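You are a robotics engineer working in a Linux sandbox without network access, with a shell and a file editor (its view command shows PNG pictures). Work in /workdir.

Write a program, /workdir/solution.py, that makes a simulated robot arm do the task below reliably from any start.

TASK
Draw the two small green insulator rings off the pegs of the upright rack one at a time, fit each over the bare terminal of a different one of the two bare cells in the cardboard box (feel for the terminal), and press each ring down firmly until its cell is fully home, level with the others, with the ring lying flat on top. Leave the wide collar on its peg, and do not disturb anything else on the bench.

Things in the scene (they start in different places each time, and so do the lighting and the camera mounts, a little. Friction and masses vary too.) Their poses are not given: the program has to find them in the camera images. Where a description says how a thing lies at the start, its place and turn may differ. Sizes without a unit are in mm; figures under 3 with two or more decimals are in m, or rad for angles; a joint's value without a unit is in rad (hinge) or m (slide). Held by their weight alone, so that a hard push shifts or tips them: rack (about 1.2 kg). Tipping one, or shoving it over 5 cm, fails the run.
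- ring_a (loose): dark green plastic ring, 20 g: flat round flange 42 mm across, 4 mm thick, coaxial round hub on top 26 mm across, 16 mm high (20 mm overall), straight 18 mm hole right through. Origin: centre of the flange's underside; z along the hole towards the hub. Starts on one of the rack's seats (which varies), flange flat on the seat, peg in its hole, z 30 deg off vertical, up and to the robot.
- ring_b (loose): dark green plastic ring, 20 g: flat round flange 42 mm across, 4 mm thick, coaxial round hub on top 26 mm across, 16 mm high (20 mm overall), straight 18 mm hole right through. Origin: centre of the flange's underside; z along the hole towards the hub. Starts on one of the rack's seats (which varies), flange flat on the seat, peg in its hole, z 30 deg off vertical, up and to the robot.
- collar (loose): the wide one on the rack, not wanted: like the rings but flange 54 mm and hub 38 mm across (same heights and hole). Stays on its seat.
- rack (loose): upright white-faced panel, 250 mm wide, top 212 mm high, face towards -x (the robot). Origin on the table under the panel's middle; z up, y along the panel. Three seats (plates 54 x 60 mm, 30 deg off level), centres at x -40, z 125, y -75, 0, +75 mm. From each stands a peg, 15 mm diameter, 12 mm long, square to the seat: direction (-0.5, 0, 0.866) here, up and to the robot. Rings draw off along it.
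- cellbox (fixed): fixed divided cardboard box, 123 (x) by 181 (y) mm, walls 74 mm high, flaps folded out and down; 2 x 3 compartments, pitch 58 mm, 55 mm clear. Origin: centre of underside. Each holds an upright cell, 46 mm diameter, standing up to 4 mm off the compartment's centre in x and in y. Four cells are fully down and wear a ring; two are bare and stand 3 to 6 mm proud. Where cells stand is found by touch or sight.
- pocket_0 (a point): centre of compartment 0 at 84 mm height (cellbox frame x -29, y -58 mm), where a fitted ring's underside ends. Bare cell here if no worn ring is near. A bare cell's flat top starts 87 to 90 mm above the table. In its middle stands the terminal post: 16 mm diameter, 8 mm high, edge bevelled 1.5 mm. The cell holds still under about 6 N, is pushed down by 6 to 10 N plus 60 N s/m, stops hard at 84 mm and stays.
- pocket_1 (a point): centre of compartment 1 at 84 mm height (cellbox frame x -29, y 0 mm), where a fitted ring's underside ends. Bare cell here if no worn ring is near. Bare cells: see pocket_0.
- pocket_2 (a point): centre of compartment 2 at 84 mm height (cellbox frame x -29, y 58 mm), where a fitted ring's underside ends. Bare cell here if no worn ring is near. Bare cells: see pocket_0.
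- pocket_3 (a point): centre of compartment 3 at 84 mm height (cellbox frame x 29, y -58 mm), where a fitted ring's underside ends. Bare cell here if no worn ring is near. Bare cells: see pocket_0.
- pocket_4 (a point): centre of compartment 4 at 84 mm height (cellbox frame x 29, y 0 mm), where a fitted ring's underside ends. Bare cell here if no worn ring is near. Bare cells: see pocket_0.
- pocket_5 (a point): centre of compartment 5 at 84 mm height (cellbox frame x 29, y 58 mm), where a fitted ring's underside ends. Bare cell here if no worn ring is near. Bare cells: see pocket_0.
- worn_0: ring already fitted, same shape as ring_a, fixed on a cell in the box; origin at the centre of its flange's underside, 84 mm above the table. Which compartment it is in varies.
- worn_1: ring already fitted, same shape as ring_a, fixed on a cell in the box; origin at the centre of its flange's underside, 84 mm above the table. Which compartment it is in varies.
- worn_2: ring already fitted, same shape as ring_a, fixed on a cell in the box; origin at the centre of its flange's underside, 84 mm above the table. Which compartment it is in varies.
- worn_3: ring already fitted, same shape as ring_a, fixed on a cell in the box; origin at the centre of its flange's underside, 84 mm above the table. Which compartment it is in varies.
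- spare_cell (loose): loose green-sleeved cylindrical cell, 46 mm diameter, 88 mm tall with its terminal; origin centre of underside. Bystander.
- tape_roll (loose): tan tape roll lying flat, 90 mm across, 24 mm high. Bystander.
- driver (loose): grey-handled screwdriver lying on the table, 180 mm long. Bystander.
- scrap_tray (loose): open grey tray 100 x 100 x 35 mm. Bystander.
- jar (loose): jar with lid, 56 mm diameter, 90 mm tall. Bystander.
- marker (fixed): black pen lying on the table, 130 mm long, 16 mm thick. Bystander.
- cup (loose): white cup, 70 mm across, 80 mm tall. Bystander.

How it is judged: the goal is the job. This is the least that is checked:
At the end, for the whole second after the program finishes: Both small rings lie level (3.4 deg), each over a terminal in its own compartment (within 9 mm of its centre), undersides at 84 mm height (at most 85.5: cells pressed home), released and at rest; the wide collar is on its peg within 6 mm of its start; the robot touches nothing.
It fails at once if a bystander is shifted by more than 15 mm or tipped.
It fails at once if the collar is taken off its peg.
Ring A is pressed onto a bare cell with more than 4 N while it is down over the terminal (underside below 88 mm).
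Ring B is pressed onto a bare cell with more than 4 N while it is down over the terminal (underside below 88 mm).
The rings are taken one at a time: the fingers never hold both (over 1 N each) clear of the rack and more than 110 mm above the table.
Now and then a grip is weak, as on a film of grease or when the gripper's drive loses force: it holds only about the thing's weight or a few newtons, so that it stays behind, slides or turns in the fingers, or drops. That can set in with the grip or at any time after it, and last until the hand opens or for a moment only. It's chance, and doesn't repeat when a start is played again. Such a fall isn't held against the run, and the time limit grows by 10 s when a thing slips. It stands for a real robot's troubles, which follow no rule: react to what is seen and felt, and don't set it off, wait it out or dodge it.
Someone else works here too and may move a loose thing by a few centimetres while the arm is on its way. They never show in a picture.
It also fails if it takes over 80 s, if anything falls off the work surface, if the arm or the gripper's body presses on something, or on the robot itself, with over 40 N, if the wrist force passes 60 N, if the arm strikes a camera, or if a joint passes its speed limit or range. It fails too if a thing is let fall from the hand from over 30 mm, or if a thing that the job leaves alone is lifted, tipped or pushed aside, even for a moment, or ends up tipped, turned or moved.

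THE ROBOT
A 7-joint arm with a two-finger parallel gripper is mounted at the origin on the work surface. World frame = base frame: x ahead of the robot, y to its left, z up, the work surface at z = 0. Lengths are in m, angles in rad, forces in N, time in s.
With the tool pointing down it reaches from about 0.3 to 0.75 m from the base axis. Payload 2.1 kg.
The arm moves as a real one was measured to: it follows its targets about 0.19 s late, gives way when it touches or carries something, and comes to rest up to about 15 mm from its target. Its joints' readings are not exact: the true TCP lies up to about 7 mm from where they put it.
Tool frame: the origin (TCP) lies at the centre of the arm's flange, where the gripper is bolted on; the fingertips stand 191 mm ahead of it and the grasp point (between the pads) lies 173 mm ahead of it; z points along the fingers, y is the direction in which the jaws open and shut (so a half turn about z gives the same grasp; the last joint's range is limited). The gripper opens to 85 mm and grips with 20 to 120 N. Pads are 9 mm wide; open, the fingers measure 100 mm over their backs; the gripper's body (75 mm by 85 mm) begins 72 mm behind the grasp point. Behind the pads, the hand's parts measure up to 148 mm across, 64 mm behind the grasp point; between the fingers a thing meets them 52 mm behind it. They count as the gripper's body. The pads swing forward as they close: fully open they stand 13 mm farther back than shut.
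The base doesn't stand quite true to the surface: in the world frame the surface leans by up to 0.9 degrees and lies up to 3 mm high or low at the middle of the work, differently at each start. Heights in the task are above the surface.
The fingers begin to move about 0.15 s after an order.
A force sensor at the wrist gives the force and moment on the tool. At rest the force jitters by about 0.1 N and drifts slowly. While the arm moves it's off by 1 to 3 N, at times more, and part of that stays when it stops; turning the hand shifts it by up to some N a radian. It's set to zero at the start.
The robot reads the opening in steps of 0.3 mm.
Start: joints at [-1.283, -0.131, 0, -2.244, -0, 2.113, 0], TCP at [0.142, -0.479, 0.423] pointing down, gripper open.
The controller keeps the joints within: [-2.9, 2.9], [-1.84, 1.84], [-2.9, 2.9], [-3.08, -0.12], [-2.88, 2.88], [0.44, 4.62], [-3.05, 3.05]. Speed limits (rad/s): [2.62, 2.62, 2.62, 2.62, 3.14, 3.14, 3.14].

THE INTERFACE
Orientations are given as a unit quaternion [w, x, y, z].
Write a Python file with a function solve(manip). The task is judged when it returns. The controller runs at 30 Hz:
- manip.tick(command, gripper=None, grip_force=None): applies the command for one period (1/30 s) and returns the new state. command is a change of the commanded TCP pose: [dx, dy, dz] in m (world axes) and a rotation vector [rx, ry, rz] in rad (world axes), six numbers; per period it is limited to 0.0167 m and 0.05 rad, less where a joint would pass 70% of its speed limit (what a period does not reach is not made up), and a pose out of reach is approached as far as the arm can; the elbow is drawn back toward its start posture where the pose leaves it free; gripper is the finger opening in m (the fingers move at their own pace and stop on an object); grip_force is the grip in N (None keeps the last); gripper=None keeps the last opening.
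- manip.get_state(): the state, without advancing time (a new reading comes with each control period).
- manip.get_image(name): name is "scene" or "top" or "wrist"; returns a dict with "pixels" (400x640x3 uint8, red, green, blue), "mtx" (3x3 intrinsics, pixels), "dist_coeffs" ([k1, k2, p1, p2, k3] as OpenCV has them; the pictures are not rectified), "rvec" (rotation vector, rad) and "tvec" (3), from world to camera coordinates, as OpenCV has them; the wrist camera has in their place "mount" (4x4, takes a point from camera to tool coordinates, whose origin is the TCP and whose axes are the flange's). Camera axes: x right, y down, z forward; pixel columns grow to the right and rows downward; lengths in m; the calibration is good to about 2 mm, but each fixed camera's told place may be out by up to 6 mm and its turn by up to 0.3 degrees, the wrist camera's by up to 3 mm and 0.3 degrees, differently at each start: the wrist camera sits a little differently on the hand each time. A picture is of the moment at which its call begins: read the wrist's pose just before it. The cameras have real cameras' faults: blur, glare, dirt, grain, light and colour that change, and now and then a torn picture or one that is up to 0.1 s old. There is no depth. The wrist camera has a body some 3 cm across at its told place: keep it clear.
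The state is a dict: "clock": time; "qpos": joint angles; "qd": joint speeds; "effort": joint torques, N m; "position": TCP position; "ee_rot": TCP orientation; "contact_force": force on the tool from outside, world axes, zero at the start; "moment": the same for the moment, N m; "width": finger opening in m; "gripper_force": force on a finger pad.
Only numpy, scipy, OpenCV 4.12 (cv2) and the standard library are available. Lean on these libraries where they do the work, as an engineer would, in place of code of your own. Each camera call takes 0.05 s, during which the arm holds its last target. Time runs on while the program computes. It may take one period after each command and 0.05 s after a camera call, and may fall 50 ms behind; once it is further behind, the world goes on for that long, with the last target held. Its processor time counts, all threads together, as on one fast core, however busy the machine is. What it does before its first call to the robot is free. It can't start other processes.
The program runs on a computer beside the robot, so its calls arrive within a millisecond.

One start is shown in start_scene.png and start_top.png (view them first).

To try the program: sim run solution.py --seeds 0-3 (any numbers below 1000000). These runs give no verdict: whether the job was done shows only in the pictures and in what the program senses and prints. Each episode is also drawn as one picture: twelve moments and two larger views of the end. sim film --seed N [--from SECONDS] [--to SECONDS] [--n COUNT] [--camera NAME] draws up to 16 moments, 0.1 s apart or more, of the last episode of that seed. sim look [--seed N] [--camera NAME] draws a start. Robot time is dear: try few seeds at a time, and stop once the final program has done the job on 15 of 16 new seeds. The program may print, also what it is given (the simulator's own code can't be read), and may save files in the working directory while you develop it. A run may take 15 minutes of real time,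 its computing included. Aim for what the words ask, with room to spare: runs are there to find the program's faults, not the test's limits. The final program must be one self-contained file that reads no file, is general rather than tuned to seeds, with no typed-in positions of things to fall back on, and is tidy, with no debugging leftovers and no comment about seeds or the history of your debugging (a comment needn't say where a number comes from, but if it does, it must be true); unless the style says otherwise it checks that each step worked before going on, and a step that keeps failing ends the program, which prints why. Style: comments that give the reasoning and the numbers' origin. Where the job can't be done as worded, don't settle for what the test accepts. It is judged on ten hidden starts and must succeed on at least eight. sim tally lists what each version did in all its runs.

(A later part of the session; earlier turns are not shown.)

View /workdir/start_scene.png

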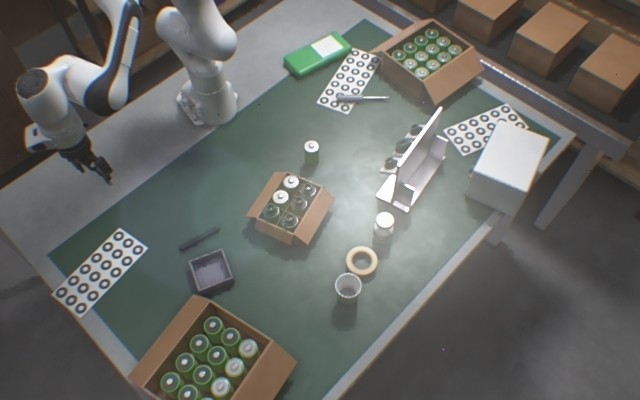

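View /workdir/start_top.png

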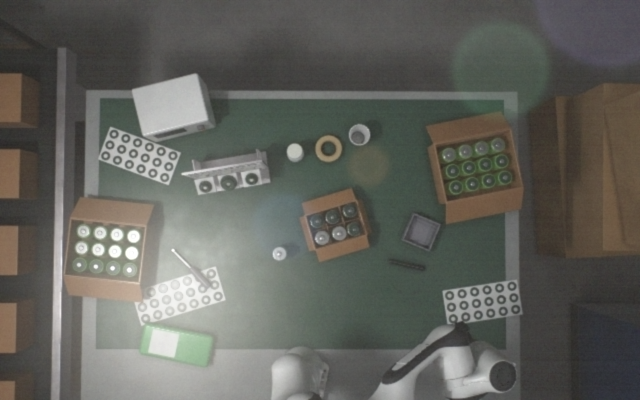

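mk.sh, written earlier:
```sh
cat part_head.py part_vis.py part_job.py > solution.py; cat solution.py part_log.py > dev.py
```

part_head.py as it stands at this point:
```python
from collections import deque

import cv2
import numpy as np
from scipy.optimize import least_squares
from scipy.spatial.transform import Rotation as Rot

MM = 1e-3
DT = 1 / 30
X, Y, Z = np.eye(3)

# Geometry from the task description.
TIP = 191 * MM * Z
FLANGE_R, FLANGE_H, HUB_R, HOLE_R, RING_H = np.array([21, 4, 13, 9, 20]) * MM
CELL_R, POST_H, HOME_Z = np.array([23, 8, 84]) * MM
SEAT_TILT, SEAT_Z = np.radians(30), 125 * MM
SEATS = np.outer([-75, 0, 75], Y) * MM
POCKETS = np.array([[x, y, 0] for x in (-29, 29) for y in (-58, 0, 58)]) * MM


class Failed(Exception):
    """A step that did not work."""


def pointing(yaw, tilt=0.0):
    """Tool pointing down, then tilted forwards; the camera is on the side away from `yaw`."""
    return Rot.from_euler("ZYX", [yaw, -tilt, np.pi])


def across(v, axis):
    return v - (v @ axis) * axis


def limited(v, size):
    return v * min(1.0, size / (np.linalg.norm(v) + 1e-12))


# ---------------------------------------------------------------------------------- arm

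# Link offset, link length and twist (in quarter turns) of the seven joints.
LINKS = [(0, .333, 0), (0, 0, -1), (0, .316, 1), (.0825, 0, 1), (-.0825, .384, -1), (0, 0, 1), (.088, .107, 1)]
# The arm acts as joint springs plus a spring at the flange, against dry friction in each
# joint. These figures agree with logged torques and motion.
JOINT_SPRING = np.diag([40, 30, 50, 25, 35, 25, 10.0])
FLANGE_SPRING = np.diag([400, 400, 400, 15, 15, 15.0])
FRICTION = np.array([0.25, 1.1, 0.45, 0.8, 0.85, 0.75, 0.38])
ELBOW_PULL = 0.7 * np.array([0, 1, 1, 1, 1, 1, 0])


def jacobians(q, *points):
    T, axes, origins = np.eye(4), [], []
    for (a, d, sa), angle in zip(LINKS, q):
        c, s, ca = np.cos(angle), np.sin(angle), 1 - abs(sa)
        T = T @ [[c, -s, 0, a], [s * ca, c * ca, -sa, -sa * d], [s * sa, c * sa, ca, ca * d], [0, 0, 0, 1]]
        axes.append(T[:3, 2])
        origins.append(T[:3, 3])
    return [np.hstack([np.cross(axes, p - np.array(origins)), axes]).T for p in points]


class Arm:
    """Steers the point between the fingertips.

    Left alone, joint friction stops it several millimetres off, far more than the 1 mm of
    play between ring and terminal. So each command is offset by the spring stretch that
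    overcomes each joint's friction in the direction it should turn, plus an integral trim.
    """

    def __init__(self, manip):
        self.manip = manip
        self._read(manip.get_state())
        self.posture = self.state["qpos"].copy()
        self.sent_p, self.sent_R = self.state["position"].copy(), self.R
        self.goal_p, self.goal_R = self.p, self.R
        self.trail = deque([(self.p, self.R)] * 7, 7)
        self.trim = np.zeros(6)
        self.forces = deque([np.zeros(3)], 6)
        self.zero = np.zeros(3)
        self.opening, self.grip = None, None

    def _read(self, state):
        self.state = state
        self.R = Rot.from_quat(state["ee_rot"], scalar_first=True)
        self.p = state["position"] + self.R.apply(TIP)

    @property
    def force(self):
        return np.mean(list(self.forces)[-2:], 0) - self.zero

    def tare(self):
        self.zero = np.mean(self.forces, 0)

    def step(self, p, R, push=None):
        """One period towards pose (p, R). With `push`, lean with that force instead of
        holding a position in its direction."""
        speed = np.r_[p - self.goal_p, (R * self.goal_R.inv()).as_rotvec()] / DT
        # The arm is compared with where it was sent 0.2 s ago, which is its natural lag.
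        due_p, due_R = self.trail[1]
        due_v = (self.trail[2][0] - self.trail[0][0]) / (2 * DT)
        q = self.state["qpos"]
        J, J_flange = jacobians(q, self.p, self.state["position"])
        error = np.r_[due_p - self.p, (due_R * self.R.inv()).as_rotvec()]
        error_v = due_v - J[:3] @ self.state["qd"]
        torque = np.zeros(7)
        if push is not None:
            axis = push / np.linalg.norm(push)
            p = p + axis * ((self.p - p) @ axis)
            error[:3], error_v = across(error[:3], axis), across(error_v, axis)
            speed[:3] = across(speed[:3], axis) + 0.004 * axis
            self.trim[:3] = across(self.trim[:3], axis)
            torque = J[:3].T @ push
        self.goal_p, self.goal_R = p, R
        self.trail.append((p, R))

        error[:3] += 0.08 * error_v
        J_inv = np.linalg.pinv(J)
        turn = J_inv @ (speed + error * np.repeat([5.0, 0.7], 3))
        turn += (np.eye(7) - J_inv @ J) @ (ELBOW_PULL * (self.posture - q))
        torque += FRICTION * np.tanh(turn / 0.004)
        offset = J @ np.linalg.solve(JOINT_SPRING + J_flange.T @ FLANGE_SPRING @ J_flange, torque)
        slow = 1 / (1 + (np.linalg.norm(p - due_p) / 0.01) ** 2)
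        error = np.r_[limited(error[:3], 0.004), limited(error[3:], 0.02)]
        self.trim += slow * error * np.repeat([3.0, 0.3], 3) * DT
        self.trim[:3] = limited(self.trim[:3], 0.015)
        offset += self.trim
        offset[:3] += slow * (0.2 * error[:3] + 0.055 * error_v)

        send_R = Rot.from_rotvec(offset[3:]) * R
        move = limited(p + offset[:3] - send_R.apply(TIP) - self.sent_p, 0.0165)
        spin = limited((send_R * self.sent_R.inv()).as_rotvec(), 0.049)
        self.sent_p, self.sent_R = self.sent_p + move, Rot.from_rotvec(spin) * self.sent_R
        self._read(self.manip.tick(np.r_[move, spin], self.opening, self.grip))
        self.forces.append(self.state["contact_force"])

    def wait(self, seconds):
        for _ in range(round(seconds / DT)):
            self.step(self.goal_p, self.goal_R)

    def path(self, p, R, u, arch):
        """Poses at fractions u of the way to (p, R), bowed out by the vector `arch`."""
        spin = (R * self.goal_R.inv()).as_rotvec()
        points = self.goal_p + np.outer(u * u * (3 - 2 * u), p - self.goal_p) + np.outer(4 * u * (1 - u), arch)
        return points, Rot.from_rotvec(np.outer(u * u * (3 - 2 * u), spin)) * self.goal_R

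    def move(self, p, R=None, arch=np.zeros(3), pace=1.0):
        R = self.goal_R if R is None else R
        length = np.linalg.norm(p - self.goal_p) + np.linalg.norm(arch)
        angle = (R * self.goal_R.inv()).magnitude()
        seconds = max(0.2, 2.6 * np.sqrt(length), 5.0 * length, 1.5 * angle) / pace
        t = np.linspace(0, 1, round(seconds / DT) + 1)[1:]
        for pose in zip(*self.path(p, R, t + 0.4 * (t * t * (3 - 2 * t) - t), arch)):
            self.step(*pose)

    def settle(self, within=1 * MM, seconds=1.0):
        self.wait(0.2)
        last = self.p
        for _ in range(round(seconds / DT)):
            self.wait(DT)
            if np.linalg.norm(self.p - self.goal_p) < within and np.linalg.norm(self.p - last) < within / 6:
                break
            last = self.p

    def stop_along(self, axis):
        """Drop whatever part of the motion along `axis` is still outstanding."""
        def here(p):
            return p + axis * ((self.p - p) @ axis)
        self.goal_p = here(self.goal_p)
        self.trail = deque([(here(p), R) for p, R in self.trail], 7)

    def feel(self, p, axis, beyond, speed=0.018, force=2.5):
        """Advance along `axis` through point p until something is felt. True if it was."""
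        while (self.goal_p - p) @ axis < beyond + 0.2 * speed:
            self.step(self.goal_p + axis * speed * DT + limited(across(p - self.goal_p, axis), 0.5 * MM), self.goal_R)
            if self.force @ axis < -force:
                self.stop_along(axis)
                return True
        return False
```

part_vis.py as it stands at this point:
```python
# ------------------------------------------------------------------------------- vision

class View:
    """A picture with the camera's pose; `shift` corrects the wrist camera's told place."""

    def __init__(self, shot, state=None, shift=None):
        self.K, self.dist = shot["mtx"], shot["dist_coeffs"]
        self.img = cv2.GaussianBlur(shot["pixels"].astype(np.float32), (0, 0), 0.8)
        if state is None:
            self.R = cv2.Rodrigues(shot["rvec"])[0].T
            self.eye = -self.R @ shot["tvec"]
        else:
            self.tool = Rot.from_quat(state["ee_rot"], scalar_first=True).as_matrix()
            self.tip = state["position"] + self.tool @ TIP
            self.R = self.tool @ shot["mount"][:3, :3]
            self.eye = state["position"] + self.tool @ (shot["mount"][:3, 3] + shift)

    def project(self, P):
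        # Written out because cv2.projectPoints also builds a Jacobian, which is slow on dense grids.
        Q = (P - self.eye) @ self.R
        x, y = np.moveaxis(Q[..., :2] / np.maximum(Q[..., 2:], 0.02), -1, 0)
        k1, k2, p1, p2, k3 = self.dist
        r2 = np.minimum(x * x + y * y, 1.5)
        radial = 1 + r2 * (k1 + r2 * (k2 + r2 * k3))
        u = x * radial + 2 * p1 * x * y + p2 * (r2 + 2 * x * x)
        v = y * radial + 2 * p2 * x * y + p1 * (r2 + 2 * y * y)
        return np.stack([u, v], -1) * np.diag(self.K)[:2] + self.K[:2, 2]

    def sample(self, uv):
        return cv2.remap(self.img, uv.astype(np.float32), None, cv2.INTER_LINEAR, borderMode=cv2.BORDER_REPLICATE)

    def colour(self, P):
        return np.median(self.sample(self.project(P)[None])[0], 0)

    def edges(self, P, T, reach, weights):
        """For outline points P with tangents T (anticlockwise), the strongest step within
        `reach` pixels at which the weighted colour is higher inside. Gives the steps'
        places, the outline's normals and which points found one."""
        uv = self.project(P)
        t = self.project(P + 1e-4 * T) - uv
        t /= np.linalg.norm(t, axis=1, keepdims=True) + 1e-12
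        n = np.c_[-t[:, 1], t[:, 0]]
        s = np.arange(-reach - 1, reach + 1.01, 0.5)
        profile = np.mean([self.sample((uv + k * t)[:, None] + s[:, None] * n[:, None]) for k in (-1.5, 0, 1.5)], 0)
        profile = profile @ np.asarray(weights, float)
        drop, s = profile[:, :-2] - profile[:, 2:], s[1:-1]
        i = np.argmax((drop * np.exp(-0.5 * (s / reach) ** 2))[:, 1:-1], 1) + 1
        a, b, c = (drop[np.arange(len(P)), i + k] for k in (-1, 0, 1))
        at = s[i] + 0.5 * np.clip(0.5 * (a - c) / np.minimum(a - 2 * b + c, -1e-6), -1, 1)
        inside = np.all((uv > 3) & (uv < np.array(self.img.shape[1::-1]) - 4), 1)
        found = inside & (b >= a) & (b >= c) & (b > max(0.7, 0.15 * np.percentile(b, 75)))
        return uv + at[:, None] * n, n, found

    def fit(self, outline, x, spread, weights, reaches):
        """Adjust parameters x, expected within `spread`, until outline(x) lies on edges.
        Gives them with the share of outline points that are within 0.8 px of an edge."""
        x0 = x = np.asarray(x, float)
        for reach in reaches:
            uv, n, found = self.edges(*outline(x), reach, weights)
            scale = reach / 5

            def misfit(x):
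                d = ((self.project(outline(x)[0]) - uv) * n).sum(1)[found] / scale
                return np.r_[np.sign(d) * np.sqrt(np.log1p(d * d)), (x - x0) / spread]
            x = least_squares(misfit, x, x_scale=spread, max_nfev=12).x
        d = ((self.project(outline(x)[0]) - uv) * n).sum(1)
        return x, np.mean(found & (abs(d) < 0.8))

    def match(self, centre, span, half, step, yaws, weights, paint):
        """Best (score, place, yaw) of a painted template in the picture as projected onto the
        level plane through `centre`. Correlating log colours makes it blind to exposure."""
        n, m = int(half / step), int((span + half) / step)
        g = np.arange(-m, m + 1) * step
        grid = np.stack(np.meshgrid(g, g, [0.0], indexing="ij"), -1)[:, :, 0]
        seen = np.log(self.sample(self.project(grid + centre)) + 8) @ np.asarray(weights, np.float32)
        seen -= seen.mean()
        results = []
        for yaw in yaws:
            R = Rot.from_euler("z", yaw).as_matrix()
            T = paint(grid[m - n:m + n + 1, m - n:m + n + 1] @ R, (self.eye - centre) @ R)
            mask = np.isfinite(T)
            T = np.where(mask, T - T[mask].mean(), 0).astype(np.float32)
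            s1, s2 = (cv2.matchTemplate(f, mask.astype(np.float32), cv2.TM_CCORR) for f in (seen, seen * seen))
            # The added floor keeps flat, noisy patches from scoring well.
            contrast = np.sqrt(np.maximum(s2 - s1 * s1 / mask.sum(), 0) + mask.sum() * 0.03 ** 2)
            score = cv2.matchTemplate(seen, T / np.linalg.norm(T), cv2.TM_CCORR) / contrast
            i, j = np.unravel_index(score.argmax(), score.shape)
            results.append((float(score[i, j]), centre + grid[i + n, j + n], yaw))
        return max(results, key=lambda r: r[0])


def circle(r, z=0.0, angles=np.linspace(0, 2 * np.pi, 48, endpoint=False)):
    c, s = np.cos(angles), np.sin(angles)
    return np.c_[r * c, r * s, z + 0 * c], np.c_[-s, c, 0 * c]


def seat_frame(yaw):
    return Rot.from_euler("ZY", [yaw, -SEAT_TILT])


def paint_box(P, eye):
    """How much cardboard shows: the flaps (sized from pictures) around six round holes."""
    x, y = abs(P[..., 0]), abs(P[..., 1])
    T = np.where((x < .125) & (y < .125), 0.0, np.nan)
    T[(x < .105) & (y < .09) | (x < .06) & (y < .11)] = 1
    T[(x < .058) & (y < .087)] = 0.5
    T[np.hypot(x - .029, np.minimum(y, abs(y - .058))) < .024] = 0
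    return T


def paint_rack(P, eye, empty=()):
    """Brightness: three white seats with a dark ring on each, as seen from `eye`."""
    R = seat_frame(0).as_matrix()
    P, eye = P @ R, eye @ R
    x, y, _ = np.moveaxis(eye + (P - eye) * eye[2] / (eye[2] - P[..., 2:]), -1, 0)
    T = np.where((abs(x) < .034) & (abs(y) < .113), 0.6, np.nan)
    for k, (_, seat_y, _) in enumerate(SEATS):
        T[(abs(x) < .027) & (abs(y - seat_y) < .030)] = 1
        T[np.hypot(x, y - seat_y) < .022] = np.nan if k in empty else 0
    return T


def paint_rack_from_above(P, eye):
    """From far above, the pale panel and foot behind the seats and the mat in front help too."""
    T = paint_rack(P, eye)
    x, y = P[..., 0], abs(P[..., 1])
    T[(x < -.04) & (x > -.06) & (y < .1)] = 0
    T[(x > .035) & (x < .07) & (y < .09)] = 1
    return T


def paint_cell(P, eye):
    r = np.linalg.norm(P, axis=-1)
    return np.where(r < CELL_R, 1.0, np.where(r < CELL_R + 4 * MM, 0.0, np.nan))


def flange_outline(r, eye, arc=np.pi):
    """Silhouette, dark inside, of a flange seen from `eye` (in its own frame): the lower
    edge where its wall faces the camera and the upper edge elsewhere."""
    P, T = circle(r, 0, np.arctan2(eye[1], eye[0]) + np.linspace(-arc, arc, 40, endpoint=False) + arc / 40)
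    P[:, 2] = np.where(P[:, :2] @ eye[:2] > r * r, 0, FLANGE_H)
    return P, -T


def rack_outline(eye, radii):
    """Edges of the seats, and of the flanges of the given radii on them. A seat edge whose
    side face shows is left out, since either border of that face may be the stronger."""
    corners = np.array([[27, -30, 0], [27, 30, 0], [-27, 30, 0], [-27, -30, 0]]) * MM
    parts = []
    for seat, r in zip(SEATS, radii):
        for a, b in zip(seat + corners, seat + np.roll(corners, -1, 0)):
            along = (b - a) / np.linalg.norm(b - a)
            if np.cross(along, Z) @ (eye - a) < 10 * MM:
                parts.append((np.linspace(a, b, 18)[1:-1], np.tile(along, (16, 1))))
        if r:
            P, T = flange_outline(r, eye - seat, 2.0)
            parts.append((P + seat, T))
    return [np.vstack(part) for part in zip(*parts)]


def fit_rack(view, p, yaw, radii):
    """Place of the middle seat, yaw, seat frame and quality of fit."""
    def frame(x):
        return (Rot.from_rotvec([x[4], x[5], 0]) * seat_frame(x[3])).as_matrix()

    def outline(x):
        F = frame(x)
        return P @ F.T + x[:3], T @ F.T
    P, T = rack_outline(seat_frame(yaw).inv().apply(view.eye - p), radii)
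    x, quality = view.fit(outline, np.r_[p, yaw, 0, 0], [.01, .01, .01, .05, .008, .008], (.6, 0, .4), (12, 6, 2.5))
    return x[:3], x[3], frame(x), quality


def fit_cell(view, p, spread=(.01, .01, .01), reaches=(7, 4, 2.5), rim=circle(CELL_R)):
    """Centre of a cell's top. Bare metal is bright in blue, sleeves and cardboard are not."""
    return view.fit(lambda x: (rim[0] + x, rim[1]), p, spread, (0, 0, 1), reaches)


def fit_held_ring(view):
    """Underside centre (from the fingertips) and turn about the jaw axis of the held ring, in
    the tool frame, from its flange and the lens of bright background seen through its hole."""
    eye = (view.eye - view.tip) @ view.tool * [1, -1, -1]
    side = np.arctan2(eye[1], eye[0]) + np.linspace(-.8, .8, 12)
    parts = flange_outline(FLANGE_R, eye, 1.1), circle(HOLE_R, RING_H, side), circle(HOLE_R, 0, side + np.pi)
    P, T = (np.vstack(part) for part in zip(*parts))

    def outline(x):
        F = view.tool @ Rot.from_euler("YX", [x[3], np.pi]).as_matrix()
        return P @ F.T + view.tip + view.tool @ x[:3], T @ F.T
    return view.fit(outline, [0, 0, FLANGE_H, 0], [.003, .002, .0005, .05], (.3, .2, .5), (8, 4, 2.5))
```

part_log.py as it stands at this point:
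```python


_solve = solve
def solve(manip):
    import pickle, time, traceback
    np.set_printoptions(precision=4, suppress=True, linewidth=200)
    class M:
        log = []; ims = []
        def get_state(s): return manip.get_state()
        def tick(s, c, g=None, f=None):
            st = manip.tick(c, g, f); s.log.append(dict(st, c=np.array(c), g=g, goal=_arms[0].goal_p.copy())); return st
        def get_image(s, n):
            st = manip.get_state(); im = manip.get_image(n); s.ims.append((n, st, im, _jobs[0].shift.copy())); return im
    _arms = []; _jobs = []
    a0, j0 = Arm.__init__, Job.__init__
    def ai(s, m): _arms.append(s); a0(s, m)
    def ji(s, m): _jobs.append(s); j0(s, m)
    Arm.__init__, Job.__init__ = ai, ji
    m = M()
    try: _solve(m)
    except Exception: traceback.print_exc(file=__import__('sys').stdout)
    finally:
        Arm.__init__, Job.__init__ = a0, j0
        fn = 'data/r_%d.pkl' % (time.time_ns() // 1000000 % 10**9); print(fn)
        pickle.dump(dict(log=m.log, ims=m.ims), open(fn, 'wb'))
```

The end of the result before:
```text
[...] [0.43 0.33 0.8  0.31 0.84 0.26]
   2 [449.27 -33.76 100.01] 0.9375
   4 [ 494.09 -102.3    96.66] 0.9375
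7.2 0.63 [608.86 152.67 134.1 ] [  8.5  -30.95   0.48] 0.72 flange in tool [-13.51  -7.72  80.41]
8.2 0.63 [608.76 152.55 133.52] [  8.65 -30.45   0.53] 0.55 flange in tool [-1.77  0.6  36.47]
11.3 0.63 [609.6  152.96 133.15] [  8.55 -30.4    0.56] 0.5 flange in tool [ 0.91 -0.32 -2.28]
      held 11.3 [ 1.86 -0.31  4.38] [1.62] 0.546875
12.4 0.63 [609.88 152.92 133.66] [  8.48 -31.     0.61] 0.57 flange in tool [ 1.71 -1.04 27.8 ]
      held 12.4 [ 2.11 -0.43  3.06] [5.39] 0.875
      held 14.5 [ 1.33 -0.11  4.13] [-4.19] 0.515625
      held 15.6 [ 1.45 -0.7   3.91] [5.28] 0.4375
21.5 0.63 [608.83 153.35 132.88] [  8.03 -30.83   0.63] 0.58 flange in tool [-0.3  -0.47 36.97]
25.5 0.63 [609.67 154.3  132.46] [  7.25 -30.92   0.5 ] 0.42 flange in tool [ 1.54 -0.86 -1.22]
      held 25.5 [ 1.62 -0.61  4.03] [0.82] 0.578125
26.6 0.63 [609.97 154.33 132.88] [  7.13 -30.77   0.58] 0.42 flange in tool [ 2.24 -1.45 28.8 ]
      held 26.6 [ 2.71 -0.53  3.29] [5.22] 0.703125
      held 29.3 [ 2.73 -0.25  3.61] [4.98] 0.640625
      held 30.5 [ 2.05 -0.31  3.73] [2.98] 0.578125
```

```bash
cd /workdir; python3 - <<'E'
s=open('part_head.py').read()
s=s.replace('''    """A step that did not work."""
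''','''    """A step that did not work and may be tried again."""


class Dropped(Failed):
    """The fingers closed on nothing while they should have held a ring."""
''')
s=s.replace('''        self.opening, self.grip = None, None
''','''        self.opening, self.holding = None, False
''')
s=s.replace("self.opening, self.grip))","self.opening, GRIP))")
s=s.replace('''        self.forces.append(self.state["contact_force"])
''','''        self.forces.append(self.state["contact_force"])
        if self.holding and self.state["width"] < HUB_R:
            self.holding = False
            raise Dropped("the ring slipped out of the fingers")
''')
s=s.replace(" + 0.004 * axis","")
s=s.replace('''            self.step(*pose)
''','''            self.step(*pose)
            # Moving alone makes the sensor read up to about 4 N.
            if np.linalg.norm(self.force) > 12:
                self.halt()
                raise Failed("the hand met something on its way")

    def halt(self):
        """Make the present pose the goal."""
        self.goal_p, self.goal_R = self.p, self.R
        self.trail = deque([(self.p, self.R)] * 7, 7)
''')
s=s.rstrip()+'''

    def lean(self, axis, force, seconds):
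        """Push along `axis` with a force that builds up gently, giving way to side forces.
        Returns how far the tip advanced in the last 0.3 s."""
        push, depths = max(1.0, -self.force @ axis), []
        for _ in range(round(seconds / DT)):
            push = np.clip(push + np.clip(5 * (force + self.force @ axis), -40, 20) * DT, 0.1, force + 6)
            side = across(self.force, axis)
            self.step(self.goal_p + limited(0.002 * (side - limited(side, 0.7)), 0.005) * DT, self.goal_R, push * axis)
            depths.append(self.p @ axis)
        self.stop_along(axis)
        return depths[-1] - depths[-9:][0]

    def open(self, width):
        self.opening, self.holding = width, False
        self.wait(0.2 + abs(width - self.state["width"]) / 0.12)

    def close(self):
        """Close until the fingers stop; gives their opening and pad force."""
        self.opening = 0.0
        self.wait(0.4 + max(0, self.state["width"] - 2 * HUB_R) / 0.12)
        return self.state["width"], self.state["gripper_force"]


'''
s=s.replace('''class Failed''','''GRIP = 40
STRADDLE = 36 * MM


class Failed''',1).replace("MM\n\n\nGRIP","MM\n\nGRIP")
open('part_head.py','w').write(s)

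s=open('part_vis.py').read()
s=s.replace('''            parts.append((P + seat, T))
    return''','''            parts.append((P + seat - slide * X, T))
    return''')
s=s.replace("def rack_outline(eye, radii):","def rack_outline(eye, radii, slide):")
s=s.replace('''        F = frame(x)
        return P @ F.T + x[:3], T @ F.T
    P, T = rack_outline(seat_frame(yaw).inv().apply(view.eye - p), radii)
    x, quality = view.fit(outline, np.r_[p, yaw, 0, 0], [.01, .01, .01, .05, .008, .008], (.6, 0, .4), (12, 6, 2.5))''','''        F = frame(x)
        return (P + x[6] * slid) @ F.T + x[:3], T @ F.T
    eye = seat_frame(yaw).inv().apply(view.eye - p)
    P, T = rack_outline(eye, radii, 0)
    slid = rack_outline(eye, radii, 1)[0] - P
    x, quality = view.fit(outline, np.r_[p, yaw, 0, 0, .001], [.01, .01, .01, .05, .008, .008, .0005], (.6, 0, .4), (12, 6, 2.5))''')
s=s.replace("def fit_held_ring(view):","def fit_held_ring(view, start=(0, 0, FLANGE_H, 0), spread=(.003, .002, .0003, .03)):")
s=s.replace("[0, 0, FLANGE_H, 0], [.003, .002, .0005, .05], (.3","start, spread, (.3")
open('part_vis.py','w').write(s)
E
cat > part_job.py <<'E'
# ---------------------------------------------------------------------------------- job

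# Outermost points of a held ring, the knuckles and the gripper's body, from the fingertips.
HAND = np.array([[sx * x, sy * y, z] for x, y, z in [(15, 15, 4), (15, 50, -50), (15, 74, -82), (38, 43, -90)]
                 for sx in (-1, 1) for sy in (-1, 0, 1)]) * MM


class Job:
    def __init__(self, manip):
        self.manip = manip
        self.arm = Arm(manip)
        self.shift = np.zeros(3)
        self.radii = None
        self.lost_at = None

    def run(self):
        self.retry(self.survey_bench)
        self.retry(self.survey_box)
        self.retry(self.survey_rack)
        while self.bare:
            self.retry(self.fit_one, 6)

    def retry(self, step, tries=3):
        for _ in range(tries):
            try:
                return step()
            except Failed as error:
                print(f"{self.arm.state['clock']:.1f} s: {error}")
                if isinstance(error, Dropped):
                    self.lost_at = self.arm.p
                    self.arm.halt()
        raise RuntimeError(f"{step.__name__} failed {tries} times")

    def look(self):
        state = self.manip.get_state()
        return View(self.manip.get_image("wrist"), state, self.shift)

    def clearance(self, points, R):
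        """Least distance of the hand, at the given poses, from the rack's panel and loaded seats."""
        P = np.reshape(points, (-1, 1, 3)) + HAND @ np.swapaxes(R.as_matrix(), -1, -2)
        P = (P - self.rack_p) @ Rot.from_euler("z", self.rack_yaw).as_matrix()
        blocks = ([.03, -.125, -1], [.05, .125, .087]), ([-.03, -.105, -1], [.04, .105, .02])
        return np.min([np.linalg.norm(P - np.clip(P, lo, hi), axis=-1).min(-1) for lo, hi in blocks], 0)

    def travel(self, p, R):
        """Go to a pose along the lowest arch that stays in front of the rack and clear of it."""
        u = np.linspace(0, 1, 25)
        length = np.linalg.norm(p - self.arm.goal_p)
        for rise in np.arange(0, 0.2, 0.02):
            arch = (rise + 0.06 * length) * Z - 0.1 * length * pointing(self.rack_yaw).apply(X)
            room = self.clearance(*self.arm.path(p, R, u, arch))
            if room.min() >= min(0.03, room[0] - 2 * MM, room[-1] - 2 * MM):
                break
        self.arm.move(p, R, arch)
        self.arm.settle(2 * MM, 0.6)

    def survey_bench(self):
        top = View(self.manip.get_image("top"))
        yaws = np.radians(np.arange(-45, 46, 3))
        box, self.box_p, self.box_yaw = top.match(.55 * X + .07 * Z, .4, .16, .004, yaws, (1, -1, 0), paint_box)
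        rack, self.rack_p, self.rack_yaw = top.match(.55 * X + SEAT_Z * Z, .4, .12, .004, yaws, (1, 0, 0), paint_rack_from_above)
        print("DBG bench", box, rack)
        if min(box, rack) < 0.45:
            raise Failed("the top camera does not show both box and rack")

    def survey_box(self):
        self.arm.opening = STRADDLE
        above = self.box_p + .13 * Z + pointing(self.box_yaw - .6).apply(.045 * X)
        views, discs, scores = [], [], 0
        for turn in (-1.2, 0):
            self.travel(above, pointing(self.box_yaw + turn))
            view = self.look()
            _, p, yaw = view.match(self.box_p, .025, .16, .002, self.box_yaw + np.radians([-4, -2, 0, 2, 4]), (1, -1, 0), paint_box)
            pockets = Rot.from_euler("z", yaw).apply(POCKETS) + p + .02 * Z
            found = [view.match(c, .012, .028, .001, [0], (0, 0, 1), paint_cell) for c in pockets]
            scores += np.array([score + np.log(view.colour(circle(.015)[0] + c)[2] + 8) for score, c, _ in found])
            views.append(view)
            discs.append([c for _, c, _ in found])
        order = np.argsort(-scores)
        fits = [[fit_cell(view, d[k]) for k in order[:2]] for view, d in zip(views, discs)]
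        centres = np.array([[c for c, _ in f] for f in fits])
        quality = np.array([[q for _, q in f] for f in fits])
        print("DBG box", scores, quality.ravel(), (centres[1] - centres[0]).ravel() * 1e3)
        if scores[order[1]] - scores[order[2]] < 0.25 or quality.min() < 0.45:
            raise Failed("could not make out two bare cells")
        moved = np.average(centres[1] - centres[0], 0, quality.prod(0))
        shift = np.r_[np.linalg.solve((views[0].tool - views[1].tool)[:2, :2], moved[:2]), 0]
        if np.linalg.norm(self.shift + shift) > 7 * MM:
            raise Failed("the two views of the box disagree")
        self.shift += shift
        self.box_p, self.box_yaw = p, yaw
        self.bare = list(centres[1] + views[1].tool @ shift)

    def survey_rack(self):
        R = pointing(self.rack_yaw, SEAT_TILT)
        self.travel(self.rack_p + R.apply([.02, 0, -.09]), R)
        view = self.look()
        empty = [] if self.radii is None else np.flatnonzero(self.radii == 0)
        score, p, yaw = view.match(self.rack_p, .09, .13, .003, self.rack_yaw + np.radians(np.arange(-24, 25, 3)), (1, 0, 0),
                                   lambda P, eye: paint_rack(P, eye, empty))
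        radii = self.radii
        if radii is None:
            options = [np.where(np.arange(3) == k, COLLAR_R, FLANGE_R) for k in range(3)]
            qualities = [fit_rack(view, p, yaw, radii)[3] for radii in options]
            radii = options[np.argmax(qualities)]
            print("DBG collar", np.array(qualities))
            if np.diff(np.sort(qualities))[-1] < 0.08:
                raise Failed("could not tell the collar from the rings")
        p, yaw, F, quality = fit_rack(view, p, yaw, radii)
        print("DBG rack", score, quality, p - self.rack_p)
        if quality < 0.45:
            raise Failed("could not make out the rack")
        self.rack_p, self.rack_yaw, self.seat_R, self.radii = p, yaw, F, radii

    def fit_one(self):
        if self.lost_at is not None:
            self.recover()
        if not self.arm.holding:
            self.draw_off()
        self.place()

    def over_seat(self, k):
        """Hover over a seat and measure the rack afresh, since it may have been moved."""
        self.arm.opening = STRADDLE
        for _ in range(3):
            R = pointing(self.rack_yaw, SEAT_TILT)
            self.travel(self.rack_p + self.seat_R @ (SEATS[k] + .05 * Z), R)
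            for _ in range(2):
                view = self.look()
                p, yaw, F, quality = fit_rack(view, self.rack_p, self.rack_yaw, self.radii)
                print("DBG hover", quality, (p - self.rack_p) * 1e3)
                if quality > 0.45:
                    self.rack_p, self.rack_yaw, self.seat_R = p, yaw, F
                    return view
            self.retry(self.survey_rack)
        raise Failed("the rack does not stay put")

    def grasp(self, flange, R):
        """Come down astride the hub until the fingertips touch the flange, then grip."""
        arm, axis = self.arm, R.apply(Z)
        arm.move(flange - .023 * axis, R)
        arm.settle(1.2 * MM, 0.5)
        arm.tare()
        touched = arm.feel(flange, axis, 7 * MM, 0.022)
        depth = (arm.p - flange) @ axis
        print("DBG touch", touched, arm.R.inv().apply(arm.p - flange) * 1e3)
        if touched and depth > -7 * MM:
            arm.move(arm.goal_p - 1.2 * MM * axis)
            for _ in range(4):
                width, force = arm.close()
                if abs(width - 2 * HUB_R) > 4 * MM:
                    break
                if force > GRIP / 2:
                    arm.holding = True
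                    return depth
                print(f"{arm.state['clock']:.1f} s: weak grip ({force:.1f} N), gripping again")
                arm.open(STRADDLE)
        arm.open(STRADDLE)
        arm.move(arm.goal_p - .03 * axis)
        raise Failed("no firm grip on the ring's hub")

    def draw_off(self):
        arm = self.arm
        k = self.seat = np.flatnonzero(self.radii == FLANGE_R)[0]
        self.over_seat(k)
        R = Rot.from_matrix(self.seat_R) * pointing(0)
        axis = R.apply(Z)
        flange = self.rack_p + self.seat_R @ (SEATS[k] + FLANGE_H * Z - 1 * MM * X)
        depth = self.grasp(flange, R)
        self.shift[2] += depth - 1 * MM
        self.rack_p += (depth - 1 * MM) * axis
        self.radii[k] = 0
        gripped_at = arm.goal_p
        arm.move(gripped_at - .026 * axis, pace=0.7)
        arm.wait(0.1)
        if arm.state["gripper_force"] < GRIP / 2:
            arm.feel(gripped_at, axis, 2 * MM, 0.025)
            arm.open(STRADDLE)
            self.lost_at = arm.p
            raise Failed("the grip weakened, so the ring was put back on its peg")

    def recover(self):
        arm = self.arm
        arm.opening = STRADDLE
        if np.linalg.norm(self.lost_at - self.rack_p - self.seat_R @ SEATS[self.seat]) < 0.06:
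            arm.move(arm.goal_p + self.seat_R @ (.02 * Z))
            view = self.over_seat(self.seat)
            seat = self.rack_p + self.seat_R @ SEATS[self.seat]
            P, T = flange_outline(FLANGE_R, (view.eye - seat) @ self.seat_R, 2.0)
            x, quality = view.fit(lambda x: ((P + np.r_[x, 0]) @ self.seat_R.T + seat, T @ self.seat_R.T), [-.001, 0], [.002, .002], (.6, 0, .4), (5, 2.5))
            print("DBG seat", x, quality)
            if quality > 0.6:
                self.radii[self.seat], self.lost_at = FLANGE_R, None
                return
        for dx, z in ((.0, .25), (.03, .16)):
            self.travel(self.lost_at * [1, 1, 0] + z * Z + dx * X, pointing(0))
            self.look(); self.manip.get_image("top"); self.manip.get_image("scene")
        self.lost_at = None
        if not (self.radii == FLANGE_R).any(): raise RuntimeError("DBG end")

    def place(self):
        arm, cell = self.arm, self.bare[0]
        turns = [pointing(self.box_yaw + turn) for turn in np.radians([0, -30, 30, -60, 60, -90])]
        R = max(turns, key=lambda R: min(0.02, self.clearance([cell, cell + .044 * Z + R.apply(.038 * X)], R).min()))
        self.travel(cell + .044 * Z + R.apply(.038 * X), R)
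        cell, quality = fit_cell(self.look(), cell, reaches=(12, 5, 2.5))
        print("DBG cellA", (cell - self.bare[0]) * 1e3, quality)
        if quality < 0.5 or np.linalg.norm(cell - self.bare[0]) > 12 * MM:
            raise Failed("could not make out the bare cell")
        arm.move(cell + .032 * Z)
        arm.settle()
        view = self.look()
        behind = (view.eye - cell)
        arc = circle(CELL_R, 0, np.arctan2(behind[1], behind[0]) + np.linspace(-.85, .85, 30))
        near, quality = fit_cell(view, cell, (.002, .002, 1e-5), (5, 2.5), arc)
        print("DBG cellB", (near - cell) * 1e3, quality)
        if quality > 0.5:
            cell = near
        held, quality = fit_held_ring(view)
        print("DBG held", held * 1e3, quality, *fit_held_ring(view, held, (.003, .002, .005, .2)))
        offset = arm.R.apply(held[:3])
        arm.tare()
        self.seat_on(cell - offset)
        self.look()
        arm.opening, arm.holding = STRADDLE - 2 * MM, False
        arm.lean(-Z, 15, 0.5)
        height = arm.p[2] - FLANGE_H - cell[2]
        print("DBG final", height * 1e3, arm.force)
        arm.lean(-Z, 1, 0.4)
        if height > -0.5 * MM:
            arm.move(arm.goal_p + 1 * MM * Z)
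            arm.holding = abs(arm.close()[0] - 2 * HUB_R) < 4 * MM
            self.lost_at = None if arm.holding else arm.p
            arm.move(arm.goal_p + .04 * Z)
            raise Failed("the ring does not lie at home height")
        arm.move(arm.goal_p + .045 * Z)
        arm.settle(3 * MM, 0.3)
        self.look()
        self.bare.pop(0)

    def seat_on(self, target):
        """Lower the fingertips to `target`, where the ring lies on the cell, feeling for the terminal."""
        arm = self.arm
        spots = np.vstack([np.zeros(3)] + [circle(r, 0, np.arange(n) * 2 * np.pi / n)[0] for r, n in ((.0028, 6), (.0055, 11))])
        for spot in spots:
            if not arm.feel(target + spot, -Z, 5 * MM):
                break
            print("DBG down", (arm.p - target) * 1e3, arm.force)
            if arm.p[2] - target[2] > POST_H / 2:
                arm.lean(-Z, 4, 0.4)
            if arm.p[2] - target[2] < POST_H / 2:
                for _ in range(3):
                    if arm.lean(-Z, 16, 1.2) < 0.3 * MM and arm.force[2] > 13:
                        print("DBG pressed", (arm.p - target) * 1e3, arm.force)
                        return
                break
            arm.move(arm.goal_p + 4 * MM * Z)
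        arm.move(arm.goal_p + .03 * Z)
        raise Failed("the ring did not go down over the terminal")


def solve(manip):
    try:
        Job(manip).run()
    except RuntimeError as error:
        print("giving up:", error)
E
sed -i 's/^CELL_R, POST_H, HOME_Z = .*/COLLAR_R, CELL_R, POST_H = np.array([27, 23, 8]) * MM/' part_head.py
python3 - <<'E'
s=open('/workdir/part_log.py').read()
s=s.replace("            st = manip.tick(c, g, f);","""            if DROP is not None and _arms[0].holding:
                s.n += 1
                if s.n > DROP[s.k % len(DROP)] * 30: g = .03 if s.n < DROP[s.k % len(DROP)] * 30 + 8 else 0
            elif s.n: s.n = 0; s.k += 1
            st = manip.tick(c, g, f);""").replace("log = []; ims = []","log = []; ims = []; n = k = 0")
s=s.replace("_solve = solve","DROP = None\n_solve = solve")
open('/workdir/part_log.py','w').write(s)
E
sh mk.sh; sim run dev.py --seeds 6,8,9,10
```

```text
seed 6: stopped at 90.00 s: out of time (90.0 s, 0.29 s of it while the program computed)
  peaks (forces smoothed over 0.04 s; joint_speed as a share of its limit): {'wrist_N': 13.05, 'joint_speed': 0.37}
  printed:
    DBG bench 0.7988716341687974 0.7055032939535093
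    DBG box [ 9.7921  9.6141 12.1481 10.0283 12.2358  9.4614] [0.875  0.9583 0.9375 0.8542] [-0.3662 -0.0245  0.8834 -0.5576 -0.5426  0.3987]
    DBG collar [0.7457 0.375  0.5862]
    DBG rack 0.6260956004970439 0.7456896551724138 [0.0058 0.0093 0.0105]
    DBG hover 0.6551724137931034 [-0.2313 -0.1637 -0.3603]
    DBG touch True [-0.0177  0.0141  4.1073]
    DBG cellA [-0.384   1.4584 -4.0767] 0.8541666666666666
    DBG cellB [ 0.1551  0.0415 -0.    ] 0.6666666666666666
    DBG held [-3.9377  0.1313  4.0011  3.6458] 0.703125 [-0.0036 -0.0001  0.0049  0.0336] 0.6875
    DBG down [-0.133  -0.2689  9.1179] [-1.735   0.2459  3.558 ]
    DBG down [ 0.3042 -0.3019  9.4114] [-3.3545 -0.4377  3.8861]
    DBG down [0.3396 0.0456 9.392 ] [-3.5354 -2.0688  3.2545]
    DBG down [-0.0953  0.6078  9.3069] [-2.8001 -3.6287  3.1896]
    DBG down [-1.2506  0.741   8.803 ] [-1.2112 -2.7364  2.9017]
    DBG down [-1.8256 -0.1122  8.6681] [-0.5931  0.7833  3.2394]
    DBG down [-0.4541 -1.6657  8.9811] [-1.7295  1.8167  2.6831]
    DBG down [ 0.3899 -1.2475  9.3842] [-3.7887  1.1549  3.0028]
    DBG down [ 0.96   -0.3537  9.719 ] [-6.3128 -1.4974  3.6245]
    DBG down [0.9318 0.1602 8.4088] [-6.6593 -3.6719  2.5161]
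    DBG down [0.6729 0.7499 8.1357] [-6.1264 -7.1366  2.9305]
    DBG down [-0.3869  1.1201  7.3151] [-2.7046 -8.3085  2.9652]
    DBG down [-1.7514  1.1613  6.5532] [ 1.0465 -6.8226  2.8556]
    DBG down [-2.9845  0.4313  5.8616] [ 2.9076 -2.2237  3.4149]
    DBG down [-3.1496 -1.1437  5.8253] [2.0367 2.3147 4.6458]
    DBG down [-2.3079 -1.9751  6.4732] [1.715  5.8559 2.8839]
    DBG down [-1.0702 -2.404   7.1246] [-0.7811  7.848   3.4928]
    DBG down [-0.3716 -2.4398  7.6707] [-3.2237  7.1721  2.5378]
    34.4 s: the ring did not go down over the terminal
    DBG cellA [-0.3854  1.4375 -7.2016] 0.8958333333333334
    DBG cellB [ 0.071  -0.4106 -0.    ] 0.5666666666666667
    DBG held [-3.8707  0.0029  3.9395 17.5435] 0.6875 [-0.0041  0.      0.0035  0.0163] 0.78125
    DBG down [-0.1158 -0.0631  8.7815] [-1.1579  0.3594  3.9596]
    DBG down [0.4032 0.2466 9.1142] [-3.6671 -0.2414  4.4226]
    DBG down [0.4141 0.4785 9.2841] [-2.6881 -1.5531  3.2934]
    DBG down [-0.1341  1.1383  9.0122] [-2.5818 -2.9374  3.4061]
    DBG down [-1.2647  1.2441  8.6334] [-0.7827 -1.8964  2.9516]
    DBG down [-1.8211 -0.7788  8.572 ] [-0.3111  0.3496  3.3835]
    DBG down [-0.4015 -1.2495  8.8411] [-2.3294  2.9198  4.9553]
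    DBG down [ 0.2381 -1.0743  9.3133] [-3.6038  2.5173  3.4879]
    DBG down [ 0.9631 -0.4945  9.7528] [-5.276   0.7327  2.9675]
    DBG down [0.9549 0.411  9.7136] [-5.5372 -2.0002  2.6116]
    DBG down [0.8016 1.2097 9.6719] [-5.6538 -6.35    3.0532]
    DBG down [-0.1283  1.6775  9.2085] [-3.1634 -7.9     2.7313]
    DBG down [-1.6396  1.7423  8.3415] [ 1.0049 -6.3558  2.5208]
    DBG down [-2.8417  1.0436  7.7057] [ 3.3931 -2.0101  2.8589]
    DBG down [-2.9683 -0.52    7.6957] [2.9544 2.6452 4.3041]
    DBG down [-2.0095 -1.4178  8.5332] [2.4576 6.0405 2.608 ]
    DBG down [-0.9762 -1.8153  9.1119] [0.0388 8.2443 2.6799]
    DBG down [-0.1261 -1.8904  9.5961] [-3.2536  8.1056  2.8623]
    55.3 s: the ring did not go down over the terminal
    DBG cellA [-0.2214  1.4994 -7.6456] 0.8541666666666666
    DBG cellB [-0.1364  0.0144 -0.    ] 0.7666666666666667
    DBG held [-4.0264 -0.1005  3.8548 11.6265] 0.6875 [-0.0046 -0.      0.0025  0.0032] 0.6875
    DBG down [-0.129  -0.0869  9.3356] [-1.2117 -0.1262  3.863 ]
    DBG down [0.3744 0.0032 9.6984] [-3.5679 -0.6154  4.4817]
    DBG down [0.3683 0.2093 9.8621] [-2.8861 -1.9143  2.9993]
    DBG down [-0.1445  0.8286  9.5883] [-3.2733 -3.6184  4.3537]
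    DBG down [-1.146   0.9483  9.2147] [-1.218  -2.65    3.2423]
    DBG down [-1.7124 -0.2806  9.1563] [-0.4132  0.3498  3.511 ]
    DBG down [-0.4867 -1.5636  9.3602] [-2.2993  2.8436  4.5088]
    DBG down [ 0.3588 -1.2125  9.8691] [-4.1195  1.5889  3.8364]
    DBG down [ 0.8767 -0.6055 10.2657] [-5.2916 -0.023   2.5139]
    DBG down [ 0.8432  0.1441 10.2118] [-5.4822 -2.6055  2.5651]
    DBG down [ 0.6471  0.9571 10.1658] [-5.6388 -6.5383  3.2888]
    DBG down [-0.3297  1.3723  9.6269] [-2.7159 -8.2816  2.6066]
    DBG down [-1.7455  1.3862  8.8622] [ 0.7255 -6.6606  2.7946]
    DBG down [-2.8922  0.7028  8.2637] [ 3.2766 -2.1469  2.9573]
    DBG down [-3.0653 -0.8109  8.2228] [2.3326 1.9048 4.8466]
    DBG down [-2.1836 -1.7346  8.8556] [1.6696 5.776  3.6077]
    DBG down [-0.8193 -2.2113  9.583 ] [-1.0875  8.4975  4.1283]
    DBG down [-0.2355 -2.2249 10.1069] [-3.1655  7.4755  2.6219]
    76.2 s: the ring did not go down over the terminal
    DBG cellA [-0.3378  1.4614 -7.1804] 0.7916666666666666
    DBG cellB [-0.1614 -0.11   -0.    ] 0.7
    DBG held [-4.043  -0.2252  3.9365 17.339 ] 0.515625 [-0.0042 -0.0002  0.0036  0.0223] 0.640625
    DBG down [-0.0228 -0.1146  8.8041] [-1.1331  0.0909  4.0348]
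    DBG down [0.4802 0.2124 9.1187] [-3.3381 -0.5416  4.1577]
    DBG down [0.4833 0.4095 9.2993] [-2.3667 -1.7274  2.6552]
    DBG down [-0.0618  1.0576  9.0459] [-2.5062 -2.8443  3.1556]
    DBG down [-1.3099  1.1718  8.5017] [-0.752  -1.7131  3.984 ]
    DBG down [-1.7292 -0.9046  8.5498] [-0.1425  0.2413  3.134 ]
    DBG down [-0.3476 -1.3316  8.8577] [-2.241   3.0247  4.9302]
    DBG down [ 0.2467 -1.1768  9.3126] [-3.1441  2.327   3.5975]
    DBG down [ 1.0157 -0.56    9.7505] [-5.201   0.3073  2.623 ]
    DBG down [1.011  0.3635 9.7063] [-5.1745 -2.3906  2.6344]
    DBG down [0.7934 1.2084 9.6236] [-5.6293 -6.8738  3.11  ]
    data/r_214885062.pkl
seed 8: ran (39.33 s, 0.3 s of it while the program computed)
  peaks (forces smoothed over 0.04 s; joint_speed as a share of its limit): {'wrist_N': 20.16, 'joint_speed': 0.38}
  printed:
    DBG bench 0.8152210590239478 0.7911921410027659
    DBG box [10.0852  9.8384 12.3811 10.1701 10.1323 12.4927] [0.875  0.9167 0.8333 0.8125] [ 1.4849 -0.1841  0.06    1.0882 -0.8089  0.8495]
    DBG collar [0.5216 0.7069 0.5043]
    DBG rack 0.5256140574053674 0.7068965517241379 [-0.0003  0.0063  0.0058]
    DBG hover 0.5517241379310345 [ 1.0838 -1.2709  0.9418]
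    DBG touch True [ 0.7837 -0.4142  4.2049]
    DBG cellA [-1.5231  1.5492 -3.8747] 0.6666666666666666
    DBG cellB [ 0.1547 -1.3755 -0.    ] 0.7333333333333333
    DBG held [ 1.2753  0.2272  3.9882 27.4497] 0.6875 [-0.0005  0.0007 -0.0021  0.0684] 0.734375
    DBG down [0.355  0.1165 3.2823] [-0.6949 -0.0694  2.7614]
    DBG pressed [ 0.4139  0.0179 -0.4398] [-0.037   0.3257 15.8883]
    DBG final -1.4484275861569584 [-1.3256  2.1194 15.7402]
    DBG hover 0.65625 [ 0.8422  0.7428 -2.5881]
    DBG touch True [ 0.2268  0.0293 -1.0072]
    DBG cellA [-1.5391  0.6571 -1.807 ] 0.8333333333333334
    DBG cellB [ 0.0388 -1.2499 -0.    ] 0.9333333333333333
    DBG held [ 1.9177  0.1858  4.1697 23.909 ] 0.75 [ 0.0002  0.0006 -0.0025  0.0807] 0.8125
    DBG down [1.1392 0.1724 0.1536] [-0.3403  0.5636  3.1766]
    DBG pressed [ 0.2981  0.5233 -6.2166] [ 0.3757  0.5924 16.0683]
    DBG final -7.436203894938986 [-1.946   2.4919 15.6055]
    data/r_214803033.pkl
seed 9: ran (39.1 s, 0.33 s of it while the program computed)
  peaks (forces smoothed over 0.04 s; joint_speed as a share of its limit): {'wrist_N': 17.65, 'joint_speed': 0.37}
  printed:
    DBG bench 0.7694087527454485 0.7481786545805518
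    DBG box [12.2737 12.3622  9.5986 10.0021 10.0626  9.7451] [0.8958 0.9792 0.8958 0.9583] [-1.452  -0.5474 -0.2562 -1.4872 -0.7921  0.1443]
    DBG collar [0.7069 0.5043 0.5517]
    DBG rack 0.5711384203493933 0.7068965517241379 [-0.0026  0.0022  0.0041]
    DBG hover 0.6293103448275862 [ 0.084  -0.1271 -0.3168]
    DBG touch True [ 0.0238 -0.0527  2.5538]
    DBG cellA [-0.0365  0.1323 -2.0904] 0.875
    DBG cellB [ 0.3863 -0.3571  0.    ] 0.9666666666666667
    DBG held [-0.0797 -0.1508  4.4165  0.8046] 0.75 [ 0.001  -0.0003  0.0074 -0.0039] 0.84375
    DBG down [-0.041   0.0096  1.2662] [-0.7096  0.4879  2.7962]
    DBG pressed [-0.7484  0.1401 -3.315 ] [-0.7467  0.5055 14.9904]
    DBG final -3.88327874628315 [-1.0963  2.0891 15.1143]
    DBG hover 0.5729166666666666 [-0.028   0.4198 -0.7798]
    DBG touch True [ 0.0372 -0.1124  0.4021]
    DBG cellA [ 0.3954 -0.1161 -1.4062] 0.8125
    DBG cellB [ 0.2835 -0.4716  0.    ] 0.9666666666666667
    DBG held [ 0.1893 -0.1176  4.2921  6.2415] 0.6875 [ 0.001  -0.0003  0.007  -0.0053] 0.875
    DBG down [ 0.7153 -0.1792 -0.223 ] [0.0058 0.0971 3.1091]
    DBG pressed [-0.5038  0.1074 -5.5547] [-0.7486  0.351  15.183 ]
    DBG final -6.40262818780063 [-1.8058  2.719  16.4882]
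    data/r_214799908.pkl
seed 10: ran (55.23 s, 0.3 s of it while the program computed)
  peaks (forces smoothed over 0.04 s; joint_speed as a share of its limit): {'wrist_N': 20.73, 'joint_speed': 0.42}
  printed:
    DBG bench 0.811905257210623 0.7217374415613745
    DBG box [10.4036 10.3402 12.5468 10.4832 12.5424 10.2909] [0.8958 0.8333 0.7708 0.8542] [ 2.4589 -2.0543  1.2291  3.1804 -1.3662 -0.0847]
    DBG collar [0.7672 0.5517 0.5345]
    DBG rack 0.5378809086204434 0.7672413793103449 [0.0026 0.0016 0.0071]
    DBG hover 0.7198275862068966 [ 0.0136 -0.2192 -0.321 ]
    DBG touch True [ 0.4417 -0.1902  0.6601]
    DBG cellA [-0.7232  1.9734 -1.4679] 0.8125
    DBG cellB [-0.0248 -0.0509  0.    ] 0.8333333333333334
    DBG held [ 0.3681 -0.4514  4.1773 18.2626] 0.640625 [ 0.0017 -0.0006  0.0083 -0.0003] 0.765625
    DBG down [ 0.6115 -0.1302  0.6568] [ 0.1488 -0.164   3.1701]
    DBG pressed [-0.5317  0.1515 -3.3828] [-0.8609  0.2247 16.2864]
    DBG final -4.276593603800658 [-0.6938 -1.2244 16.766 ]
    DBG hover 0.6927083333333334 [ 0.5603  0.6911 -0.9637]
    DBG touch True [ 0.5603 -0.3961 -0.3505]
    DBG cellA [-0.6358  1.6487  1.325 ] 0.875
    DBG cellB [ 0.3218 -0.0573  0.    ] 0.8666666666666667
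    DBG held [  0.7854  -0.036    3.9459 111.5279] 0.453125 [ 0.0012 -0.0002  0.0053  0.2836] 0.765625
    DBG down [ 0.1923 -0.023   4.8783] [-0.8039  0.1058  3.2701]
    DBG down [ 1.6649 -0.4015  4.6886] [-1.7668 -0.3892  4.0673]
    DBG down [1.2403 0.1323 4.903 ] [-1.4028 -2.116   2.5166]
    DBG down [0.7026 0.4077 4.8609] [-0.9007 -3.2254  4.0362]
    DBG down [-0.3375  0.3363  5.3177] [ 1.6769 -3.1186  3.1284]
    DBG down [-0.8487 -0.5626  5.2079] [ 2.147  -0.3388  3.4049]
    DBG down [-0.4465 -1.6019  4.8663] [0.3403 1.2256 3.2927]
    DBG down [ 2.0751 -1.133   4.518 ] [-4.1113  0.4468  5.0955]
    DBG down [ 1.9937 -0.4702  4.1953] [-4.3347 -2.0661  2.5003]
    DBG down [1.8121 0.3478 4.2414] [-5.7601 -5.6625  3.7485]
    DBG down [1.3212 0.7264 4.4144] [-2.7609 -7.8673  2.5199]
    DBG down [0.049  1.0488 5.0119] [-0.2079 -8.4875  2.5385]
    DBG down [-0.9405  0.5022  5.1967] [ 3.548  -4.6591  2.8804]
    DBG down [-1.6471 -0.4399  5.351 ] [ 5.4386 -1.4052  3.2016]
    DBG down [-1.5154 -1.5995  4.9883] [5.8854 2.2762 3.0388]
    DBG down [-0.7839 -2.4255  4.53  ] [4.0085 5.081  3.4007]
    DBG down [ 0.1627 -2.8088  4.2362] [0.83   6.9216 3.1963]
    DBG down [ 1.1925 -2.7739  3.957 ] [-3.1786  6.4681  4.0863]
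    DBG pressed [ 0.94   -2.1366 -0.9128] [-3.4036  2.3775 16.0307]
    DBG final -6.410790838052197 [-3.2541  0.5428 18.1361]
    data/r_214828079.pkl
seed 6 drawn, picture: /workdir/pics/film_22_6.png
seed 8 drawn, picture: /workdir/pics/film_22_8.png
seed 9 drawn, picture: /workdir/pics/film_22_9.png
seed 10 drawn, picture: /workdir/pics/film_22_10.png
4 run
```

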